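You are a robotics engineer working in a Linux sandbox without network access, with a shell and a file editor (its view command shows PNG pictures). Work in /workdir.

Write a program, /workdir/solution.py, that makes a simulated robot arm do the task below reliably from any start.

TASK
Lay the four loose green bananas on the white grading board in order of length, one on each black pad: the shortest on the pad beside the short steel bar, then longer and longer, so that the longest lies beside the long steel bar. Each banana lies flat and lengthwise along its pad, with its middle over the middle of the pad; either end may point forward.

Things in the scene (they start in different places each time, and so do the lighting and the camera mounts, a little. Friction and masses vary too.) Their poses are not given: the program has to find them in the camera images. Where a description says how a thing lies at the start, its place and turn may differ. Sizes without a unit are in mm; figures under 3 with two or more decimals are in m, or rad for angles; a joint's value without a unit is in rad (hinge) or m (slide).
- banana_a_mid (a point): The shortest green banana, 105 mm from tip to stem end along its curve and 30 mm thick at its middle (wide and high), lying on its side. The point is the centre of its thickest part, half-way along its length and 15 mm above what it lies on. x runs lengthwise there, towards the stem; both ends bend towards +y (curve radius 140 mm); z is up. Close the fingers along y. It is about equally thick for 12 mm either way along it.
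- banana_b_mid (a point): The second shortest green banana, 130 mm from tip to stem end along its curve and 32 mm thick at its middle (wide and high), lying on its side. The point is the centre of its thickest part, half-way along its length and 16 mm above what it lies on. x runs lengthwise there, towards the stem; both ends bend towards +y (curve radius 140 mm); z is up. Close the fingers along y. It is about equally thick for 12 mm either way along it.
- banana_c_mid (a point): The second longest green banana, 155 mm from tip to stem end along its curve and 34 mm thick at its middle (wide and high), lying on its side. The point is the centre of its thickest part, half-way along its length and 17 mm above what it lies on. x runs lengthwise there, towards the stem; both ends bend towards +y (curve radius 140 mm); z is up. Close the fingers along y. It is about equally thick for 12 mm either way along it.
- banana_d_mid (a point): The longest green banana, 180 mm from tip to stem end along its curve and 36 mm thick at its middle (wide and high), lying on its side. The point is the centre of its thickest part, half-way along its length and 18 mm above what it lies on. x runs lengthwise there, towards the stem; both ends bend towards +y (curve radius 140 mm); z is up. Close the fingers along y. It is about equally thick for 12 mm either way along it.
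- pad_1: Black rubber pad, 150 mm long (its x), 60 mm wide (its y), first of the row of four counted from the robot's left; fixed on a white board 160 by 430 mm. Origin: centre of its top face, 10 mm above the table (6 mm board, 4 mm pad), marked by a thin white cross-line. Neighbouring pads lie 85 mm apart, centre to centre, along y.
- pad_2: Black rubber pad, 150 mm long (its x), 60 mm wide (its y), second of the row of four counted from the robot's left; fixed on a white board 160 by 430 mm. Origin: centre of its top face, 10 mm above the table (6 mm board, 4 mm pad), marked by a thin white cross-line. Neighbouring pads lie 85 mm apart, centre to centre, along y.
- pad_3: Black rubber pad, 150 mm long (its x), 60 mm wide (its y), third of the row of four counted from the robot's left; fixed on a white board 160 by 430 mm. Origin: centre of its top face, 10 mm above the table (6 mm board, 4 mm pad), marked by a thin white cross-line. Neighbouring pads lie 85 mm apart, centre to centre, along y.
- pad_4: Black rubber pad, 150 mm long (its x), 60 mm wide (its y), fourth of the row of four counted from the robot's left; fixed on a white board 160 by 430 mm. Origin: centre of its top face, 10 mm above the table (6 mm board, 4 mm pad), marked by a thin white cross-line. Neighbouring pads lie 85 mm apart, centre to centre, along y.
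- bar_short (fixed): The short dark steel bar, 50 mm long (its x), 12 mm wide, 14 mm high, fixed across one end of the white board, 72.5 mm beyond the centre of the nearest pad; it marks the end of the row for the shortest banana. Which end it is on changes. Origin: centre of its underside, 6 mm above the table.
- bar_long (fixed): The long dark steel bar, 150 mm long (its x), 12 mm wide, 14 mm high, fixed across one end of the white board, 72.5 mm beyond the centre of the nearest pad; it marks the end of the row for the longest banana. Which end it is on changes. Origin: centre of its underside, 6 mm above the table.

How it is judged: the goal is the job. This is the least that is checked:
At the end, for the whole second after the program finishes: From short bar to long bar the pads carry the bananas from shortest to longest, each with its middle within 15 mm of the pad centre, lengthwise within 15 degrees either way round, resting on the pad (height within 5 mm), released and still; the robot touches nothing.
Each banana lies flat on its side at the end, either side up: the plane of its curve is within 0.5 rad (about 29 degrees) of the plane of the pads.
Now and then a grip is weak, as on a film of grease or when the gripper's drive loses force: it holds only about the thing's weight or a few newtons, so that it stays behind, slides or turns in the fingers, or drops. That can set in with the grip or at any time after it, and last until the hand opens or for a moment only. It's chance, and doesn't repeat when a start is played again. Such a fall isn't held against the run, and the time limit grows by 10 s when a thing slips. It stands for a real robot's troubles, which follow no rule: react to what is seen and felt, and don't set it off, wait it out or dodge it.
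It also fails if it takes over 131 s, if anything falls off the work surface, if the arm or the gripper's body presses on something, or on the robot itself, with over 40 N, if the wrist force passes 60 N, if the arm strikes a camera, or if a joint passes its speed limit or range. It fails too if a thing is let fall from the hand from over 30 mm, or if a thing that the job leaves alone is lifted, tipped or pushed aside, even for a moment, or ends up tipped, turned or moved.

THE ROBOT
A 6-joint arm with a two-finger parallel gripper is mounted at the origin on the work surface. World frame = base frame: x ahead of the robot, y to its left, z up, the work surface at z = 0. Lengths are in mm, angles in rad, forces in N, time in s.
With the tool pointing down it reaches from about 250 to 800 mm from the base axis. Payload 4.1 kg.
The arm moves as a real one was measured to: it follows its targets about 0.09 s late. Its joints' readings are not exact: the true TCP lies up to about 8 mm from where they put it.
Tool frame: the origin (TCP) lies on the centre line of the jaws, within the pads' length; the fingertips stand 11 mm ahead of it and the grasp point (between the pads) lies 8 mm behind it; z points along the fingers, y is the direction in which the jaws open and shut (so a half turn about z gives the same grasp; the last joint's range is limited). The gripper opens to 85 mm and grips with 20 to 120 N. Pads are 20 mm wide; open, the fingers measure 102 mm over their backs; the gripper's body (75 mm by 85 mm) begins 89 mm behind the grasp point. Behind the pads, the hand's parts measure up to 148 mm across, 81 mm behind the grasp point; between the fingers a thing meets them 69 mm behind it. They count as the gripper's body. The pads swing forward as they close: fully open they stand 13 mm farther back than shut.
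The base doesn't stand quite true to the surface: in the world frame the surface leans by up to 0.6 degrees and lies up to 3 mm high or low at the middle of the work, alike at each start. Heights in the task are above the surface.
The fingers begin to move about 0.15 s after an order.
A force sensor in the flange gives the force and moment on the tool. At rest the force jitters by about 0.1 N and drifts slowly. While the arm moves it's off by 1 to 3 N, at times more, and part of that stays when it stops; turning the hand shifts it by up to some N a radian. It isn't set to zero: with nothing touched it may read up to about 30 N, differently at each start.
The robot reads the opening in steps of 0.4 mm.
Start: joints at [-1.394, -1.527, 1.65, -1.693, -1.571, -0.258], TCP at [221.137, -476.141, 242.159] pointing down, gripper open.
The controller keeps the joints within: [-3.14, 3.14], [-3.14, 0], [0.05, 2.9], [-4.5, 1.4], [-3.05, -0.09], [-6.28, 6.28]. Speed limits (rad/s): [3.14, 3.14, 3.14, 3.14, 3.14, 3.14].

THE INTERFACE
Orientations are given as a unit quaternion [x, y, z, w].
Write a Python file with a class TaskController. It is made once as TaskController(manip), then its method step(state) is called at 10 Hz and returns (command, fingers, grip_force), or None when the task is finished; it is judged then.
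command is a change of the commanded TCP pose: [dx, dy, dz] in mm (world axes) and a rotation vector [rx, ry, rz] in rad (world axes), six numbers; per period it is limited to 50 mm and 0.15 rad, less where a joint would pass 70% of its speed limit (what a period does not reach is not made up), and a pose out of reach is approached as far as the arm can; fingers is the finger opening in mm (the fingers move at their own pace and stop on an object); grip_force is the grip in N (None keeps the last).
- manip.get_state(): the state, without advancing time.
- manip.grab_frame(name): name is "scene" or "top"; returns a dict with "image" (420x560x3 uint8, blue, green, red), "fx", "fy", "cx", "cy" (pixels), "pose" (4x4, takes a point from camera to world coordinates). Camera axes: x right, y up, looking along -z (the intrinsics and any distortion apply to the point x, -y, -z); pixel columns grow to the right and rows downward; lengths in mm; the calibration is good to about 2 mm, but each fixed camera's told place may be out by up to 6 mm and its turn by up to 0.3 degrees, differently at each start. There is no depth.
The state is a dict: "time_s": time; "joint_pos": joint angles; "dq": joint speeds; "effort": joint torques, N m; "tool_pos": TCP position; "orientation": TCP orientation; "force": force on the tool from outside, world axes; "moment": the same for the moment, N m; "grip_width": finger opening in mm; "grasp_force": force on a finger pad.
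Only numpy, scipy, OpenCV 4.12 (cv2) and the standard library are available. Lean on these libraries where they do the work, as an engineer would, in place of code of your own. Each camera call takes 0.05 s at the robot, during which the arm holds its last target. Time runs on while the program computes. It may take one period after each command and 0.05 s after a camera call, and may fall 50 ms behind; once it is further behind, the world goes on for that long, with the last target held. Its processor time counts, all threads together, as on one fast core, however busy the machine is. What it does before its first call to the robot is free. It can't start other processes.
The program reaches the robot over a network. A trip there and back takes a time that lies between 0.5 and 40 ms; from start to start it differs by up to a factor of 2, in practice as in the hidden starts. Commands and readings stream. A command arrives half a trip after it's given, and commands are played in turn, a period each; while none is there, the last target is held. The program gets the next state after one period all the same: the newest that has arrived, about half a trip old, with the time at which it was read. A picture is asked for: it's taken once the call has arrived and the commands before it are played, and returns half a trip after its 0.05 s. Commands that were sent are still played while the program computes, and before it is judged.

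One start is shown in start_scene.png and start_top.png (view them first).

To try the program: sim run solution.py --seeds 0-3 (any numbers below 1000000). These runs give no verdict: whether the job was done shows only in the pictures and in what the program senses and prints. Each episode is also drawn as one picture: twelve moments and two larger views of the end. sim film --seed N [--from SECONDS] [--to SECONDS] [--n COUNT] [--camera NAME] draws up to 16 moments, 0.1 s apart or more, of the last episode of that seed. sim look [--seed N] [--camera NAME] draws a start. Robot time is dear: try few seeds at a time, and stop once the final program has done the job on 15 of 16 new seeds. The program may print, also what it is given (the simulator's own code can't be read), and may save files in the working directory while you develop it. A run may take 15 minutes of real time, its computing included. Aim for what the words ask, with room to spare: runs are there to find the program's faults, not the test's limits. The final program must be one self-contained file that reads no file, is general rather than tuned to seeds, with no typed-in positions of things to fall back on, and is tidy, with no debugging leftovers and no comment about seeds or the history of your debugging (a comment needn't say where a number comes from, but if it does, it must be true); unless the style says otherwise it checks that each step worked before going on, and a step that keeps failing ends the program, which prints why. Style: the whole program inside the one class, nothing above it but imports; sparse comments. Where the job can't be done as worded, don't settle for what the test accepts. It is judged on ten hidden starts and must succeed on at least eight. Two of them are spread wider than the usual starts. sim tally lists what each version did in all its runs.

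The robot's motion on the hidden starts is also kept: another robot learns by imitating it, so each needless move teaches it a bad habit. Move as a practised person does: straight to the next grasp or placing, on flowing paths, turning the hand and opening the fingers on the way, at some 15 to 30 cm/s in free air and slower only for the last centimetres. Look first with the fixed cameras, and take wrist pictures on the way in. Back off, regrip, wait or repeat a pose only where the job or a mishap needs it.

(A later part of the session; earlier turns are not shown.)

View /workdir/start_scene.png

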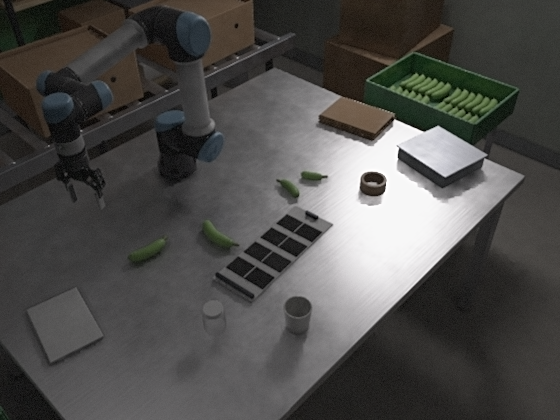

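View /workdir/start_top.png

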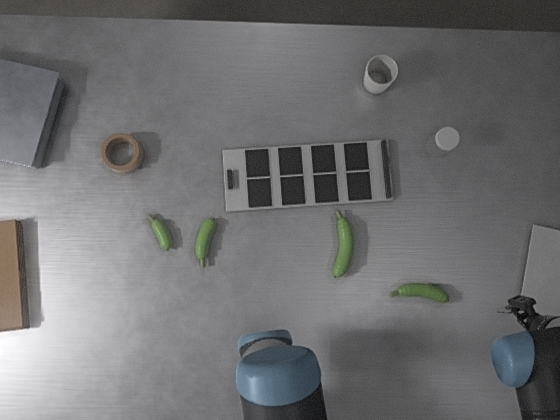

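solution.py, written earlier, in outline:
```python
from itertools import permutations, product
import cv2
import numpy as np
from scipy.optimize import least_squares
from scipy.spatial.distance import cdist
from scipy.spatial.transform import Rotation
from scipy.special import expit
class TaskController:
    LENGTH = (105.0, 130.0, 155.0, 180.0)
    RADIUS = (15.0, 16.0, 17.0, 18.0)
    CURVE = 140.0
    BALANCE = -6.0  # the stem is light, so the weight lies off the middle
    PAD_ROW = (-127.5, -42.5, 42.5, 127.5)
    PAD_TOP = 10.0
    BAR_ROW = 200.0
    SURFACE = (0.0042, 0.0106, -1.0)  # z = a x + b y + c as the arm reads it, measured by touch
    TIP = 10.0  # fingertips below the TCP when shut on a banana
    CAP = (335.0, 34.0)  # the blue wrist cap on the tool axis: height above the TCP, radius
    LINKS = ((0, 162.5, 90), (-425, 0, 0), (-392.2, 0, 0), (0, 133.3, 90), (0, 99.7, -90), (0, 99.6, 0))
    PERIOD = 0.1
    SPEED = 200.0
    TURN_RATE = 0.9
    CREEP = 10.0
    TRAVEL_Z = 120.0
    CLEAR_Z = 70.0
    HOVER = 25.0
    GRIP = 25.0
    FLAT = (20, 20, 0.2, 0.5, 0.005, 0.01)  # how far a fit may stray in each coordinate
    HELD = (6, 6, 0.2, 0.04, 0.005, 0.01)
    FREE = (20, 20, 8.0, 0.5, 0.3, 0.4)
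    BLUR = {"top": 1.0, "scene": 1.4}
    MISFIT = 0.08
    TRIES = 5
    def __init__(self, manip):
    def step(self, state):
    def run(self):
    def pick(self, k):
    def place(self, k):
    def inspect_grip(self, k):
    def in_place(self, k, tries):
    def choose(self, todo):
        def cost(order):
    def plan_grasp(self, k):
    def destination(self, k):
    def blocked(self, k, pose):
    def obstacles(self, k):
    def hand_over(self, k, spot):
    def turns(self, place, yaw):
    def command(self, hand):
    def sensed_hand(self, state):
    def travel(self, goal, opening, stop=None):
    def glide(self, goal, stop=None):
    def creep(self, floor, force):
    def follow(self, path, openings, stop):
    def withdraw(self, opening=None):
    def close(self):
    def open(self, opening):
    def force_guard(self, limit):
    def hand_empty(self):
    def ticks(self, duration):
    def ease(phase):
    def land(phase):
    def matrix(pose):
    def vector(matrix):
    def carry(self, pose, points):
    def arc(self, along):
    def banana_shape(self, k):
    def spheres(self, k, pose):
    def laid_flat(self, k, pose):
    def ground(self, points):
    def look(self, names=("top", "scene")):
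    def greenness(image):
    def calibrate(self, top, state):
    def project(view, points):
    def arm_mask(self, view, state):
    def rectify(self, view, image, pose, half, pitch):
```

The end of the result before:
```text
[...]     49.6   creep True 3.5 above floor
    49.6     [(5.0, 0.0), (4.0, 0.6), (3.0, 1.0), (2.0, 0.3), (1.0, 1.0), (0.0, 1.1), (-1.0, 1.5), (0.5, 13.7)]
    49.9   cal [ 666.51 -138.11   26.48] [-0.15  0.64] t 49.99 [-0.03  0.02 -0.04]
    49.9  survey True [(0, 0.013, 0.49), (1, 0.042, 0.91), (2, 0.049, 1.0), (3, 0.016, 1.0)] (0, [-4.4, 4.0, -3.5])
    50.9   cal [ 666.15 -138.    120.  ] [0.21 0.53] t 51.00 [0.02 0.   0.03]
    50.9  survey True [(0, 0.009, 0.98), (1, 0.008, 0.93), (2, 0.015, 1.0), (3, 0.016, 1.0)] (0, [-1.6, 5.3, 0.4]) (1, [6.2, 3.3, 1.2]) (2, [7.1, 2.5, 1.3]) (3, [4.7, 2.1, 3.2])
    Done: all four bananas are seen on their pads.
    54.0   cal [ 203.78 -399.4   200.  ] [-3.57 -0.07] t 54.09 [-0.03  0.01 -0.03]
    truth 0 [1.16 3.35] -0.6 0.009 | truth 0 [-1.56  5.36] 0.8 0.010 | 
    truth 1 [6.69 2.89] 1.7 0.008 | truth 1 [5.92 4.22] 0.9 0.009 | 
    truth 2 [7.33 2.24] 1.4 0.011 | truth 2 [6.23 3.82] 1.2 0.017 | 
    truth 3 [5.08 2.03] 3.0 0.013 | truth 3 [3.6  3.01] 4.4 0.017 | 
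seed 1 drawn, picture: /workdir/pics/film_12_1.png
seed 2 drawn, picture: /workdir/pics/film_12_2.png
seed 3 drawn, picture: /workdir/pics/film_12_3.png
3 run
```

```bash
cd /workdir; python3 show.py 215634_8027 2,1,0 3,1,2 7,1,3 6,1,0
```

View /workdir/m.png

```text
2 [-7.1   6.79  0.01 -0.01  0.    0.  ] (np.float64(0.028553452915281066), np.float64(0.5284093752801505)) (np.float64(0.07359528796099123), np.float64(0.6016999246522801))
2 [-10.5    7.79   0.     0.03   0.     0.  ] (np.float64(0.029246274800413512), np.float64(0.5382467676455162)) (np.float64(0.07434446262537629), np.float64(0.6152692095481536))
3 [-9.1   5.03  0.   -0.03  0.   -0.  ] (np.float64(0.012586239788522571), np.float64(0.551615709207822)) (np.float64(0.03885404487197655), np.float64(0.6140392206009457))
3 [-4.9   4.67  0.01 -0.01 -0.    0.  ] (np.float64(0.019718690151256036), np.float64(0.5309270388755385)) (np.float64(0.04673891764778026), np.float64(0.5702583713568335))
```

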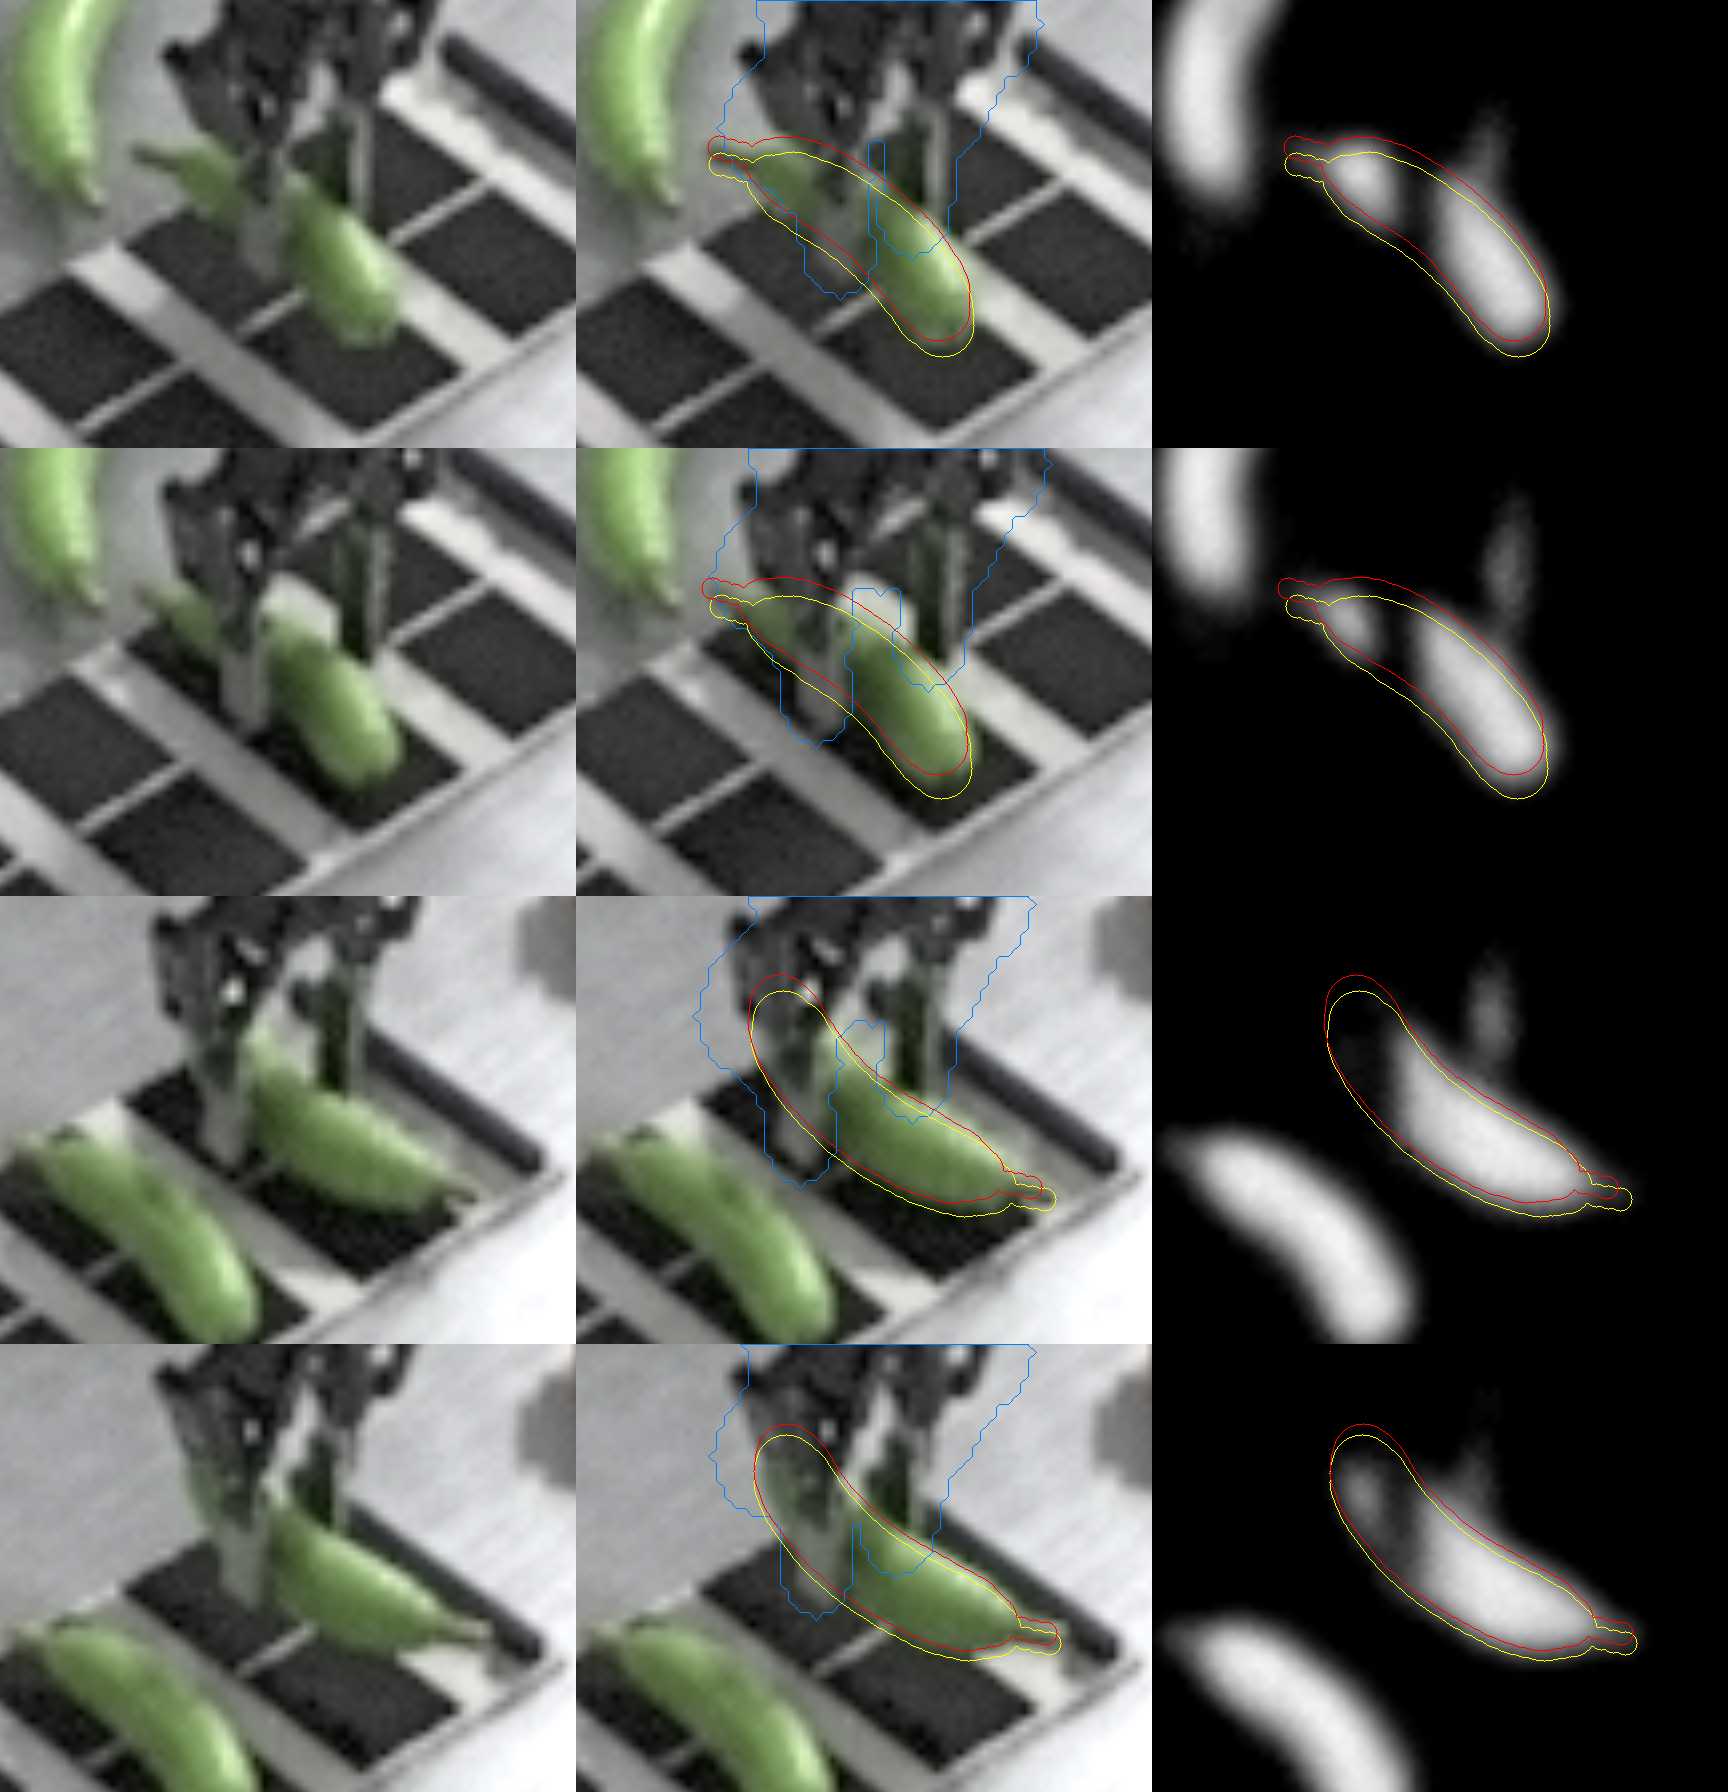

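```bash
cd /workdir; cat > cal2.py <<'E'
import pickle,numpy as np,cv2,glob
from scipy.optimize import least_squares
from scipy.special import expit
from scipy.spatial.distance import cdist
from solution import TaskController as T
np.set_printoptions(precision=2,suppress=True,linewidth=170)
c=T(None)
for vi in(0,1):
 for f in sorted(glob.glob('data/r215634*')):
  log,looks=pickle.load(open(f,'rb'));L=looks[-1];v=L['views'][vi];g=T.greenness(v['image'])
  P={k:L['fits'][2*k][4][0] for k in range(4)}
  a=np.zeros(g.shape,np.uint8)
  for k,p in P.items():
    ce,sc=c.project(v,c.spheres(k,p)[:,:3]);cv2.polylines(a,[np.int32(ce.round())],False,1,int(70*sc.mean()))
  r_,c_=np.nonzero(a);px=np.c_[c_,r_].astype(float)
  def res(x):
    o=0
    for k,p in P.items():
      sp=c.spheres(k,p);ce,sc=c.project(v,sp[:,:3]+[0,0,0]);out=(cdist(ce+x[:2],px)-((sp[:,3]+x[2])*sc)[:,None])/x[3]
      o=np.maximum(o,np.maximum(expit(-out[:-4].min(0)),x[4]*expit(-out[-4:].min(0))))
    return o*x[5]-g[r_,c_]
  r=least_squares(res,[0,0,0,1,.45,1]);print(vi,r.x)
E
python3 cal2.py
```

```text
0 [ 0.   -0.01 -0.52  0.99  0.5   1.  ]
0 [ 0.   -0.01  0.24  0.93  0.48  1.  ]
0 [ 0.   -0.01  0.38  0.85  0.47  1.  ]
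1 [ 0.18 -0.67 -1.56  1.1   0.45  0.98]
1 [-0.1  -0.44 -0.85  1.12  0.38  0.93]
1 [-0.09 -0.45 -0.88  1.06  0.41  0.95]
```

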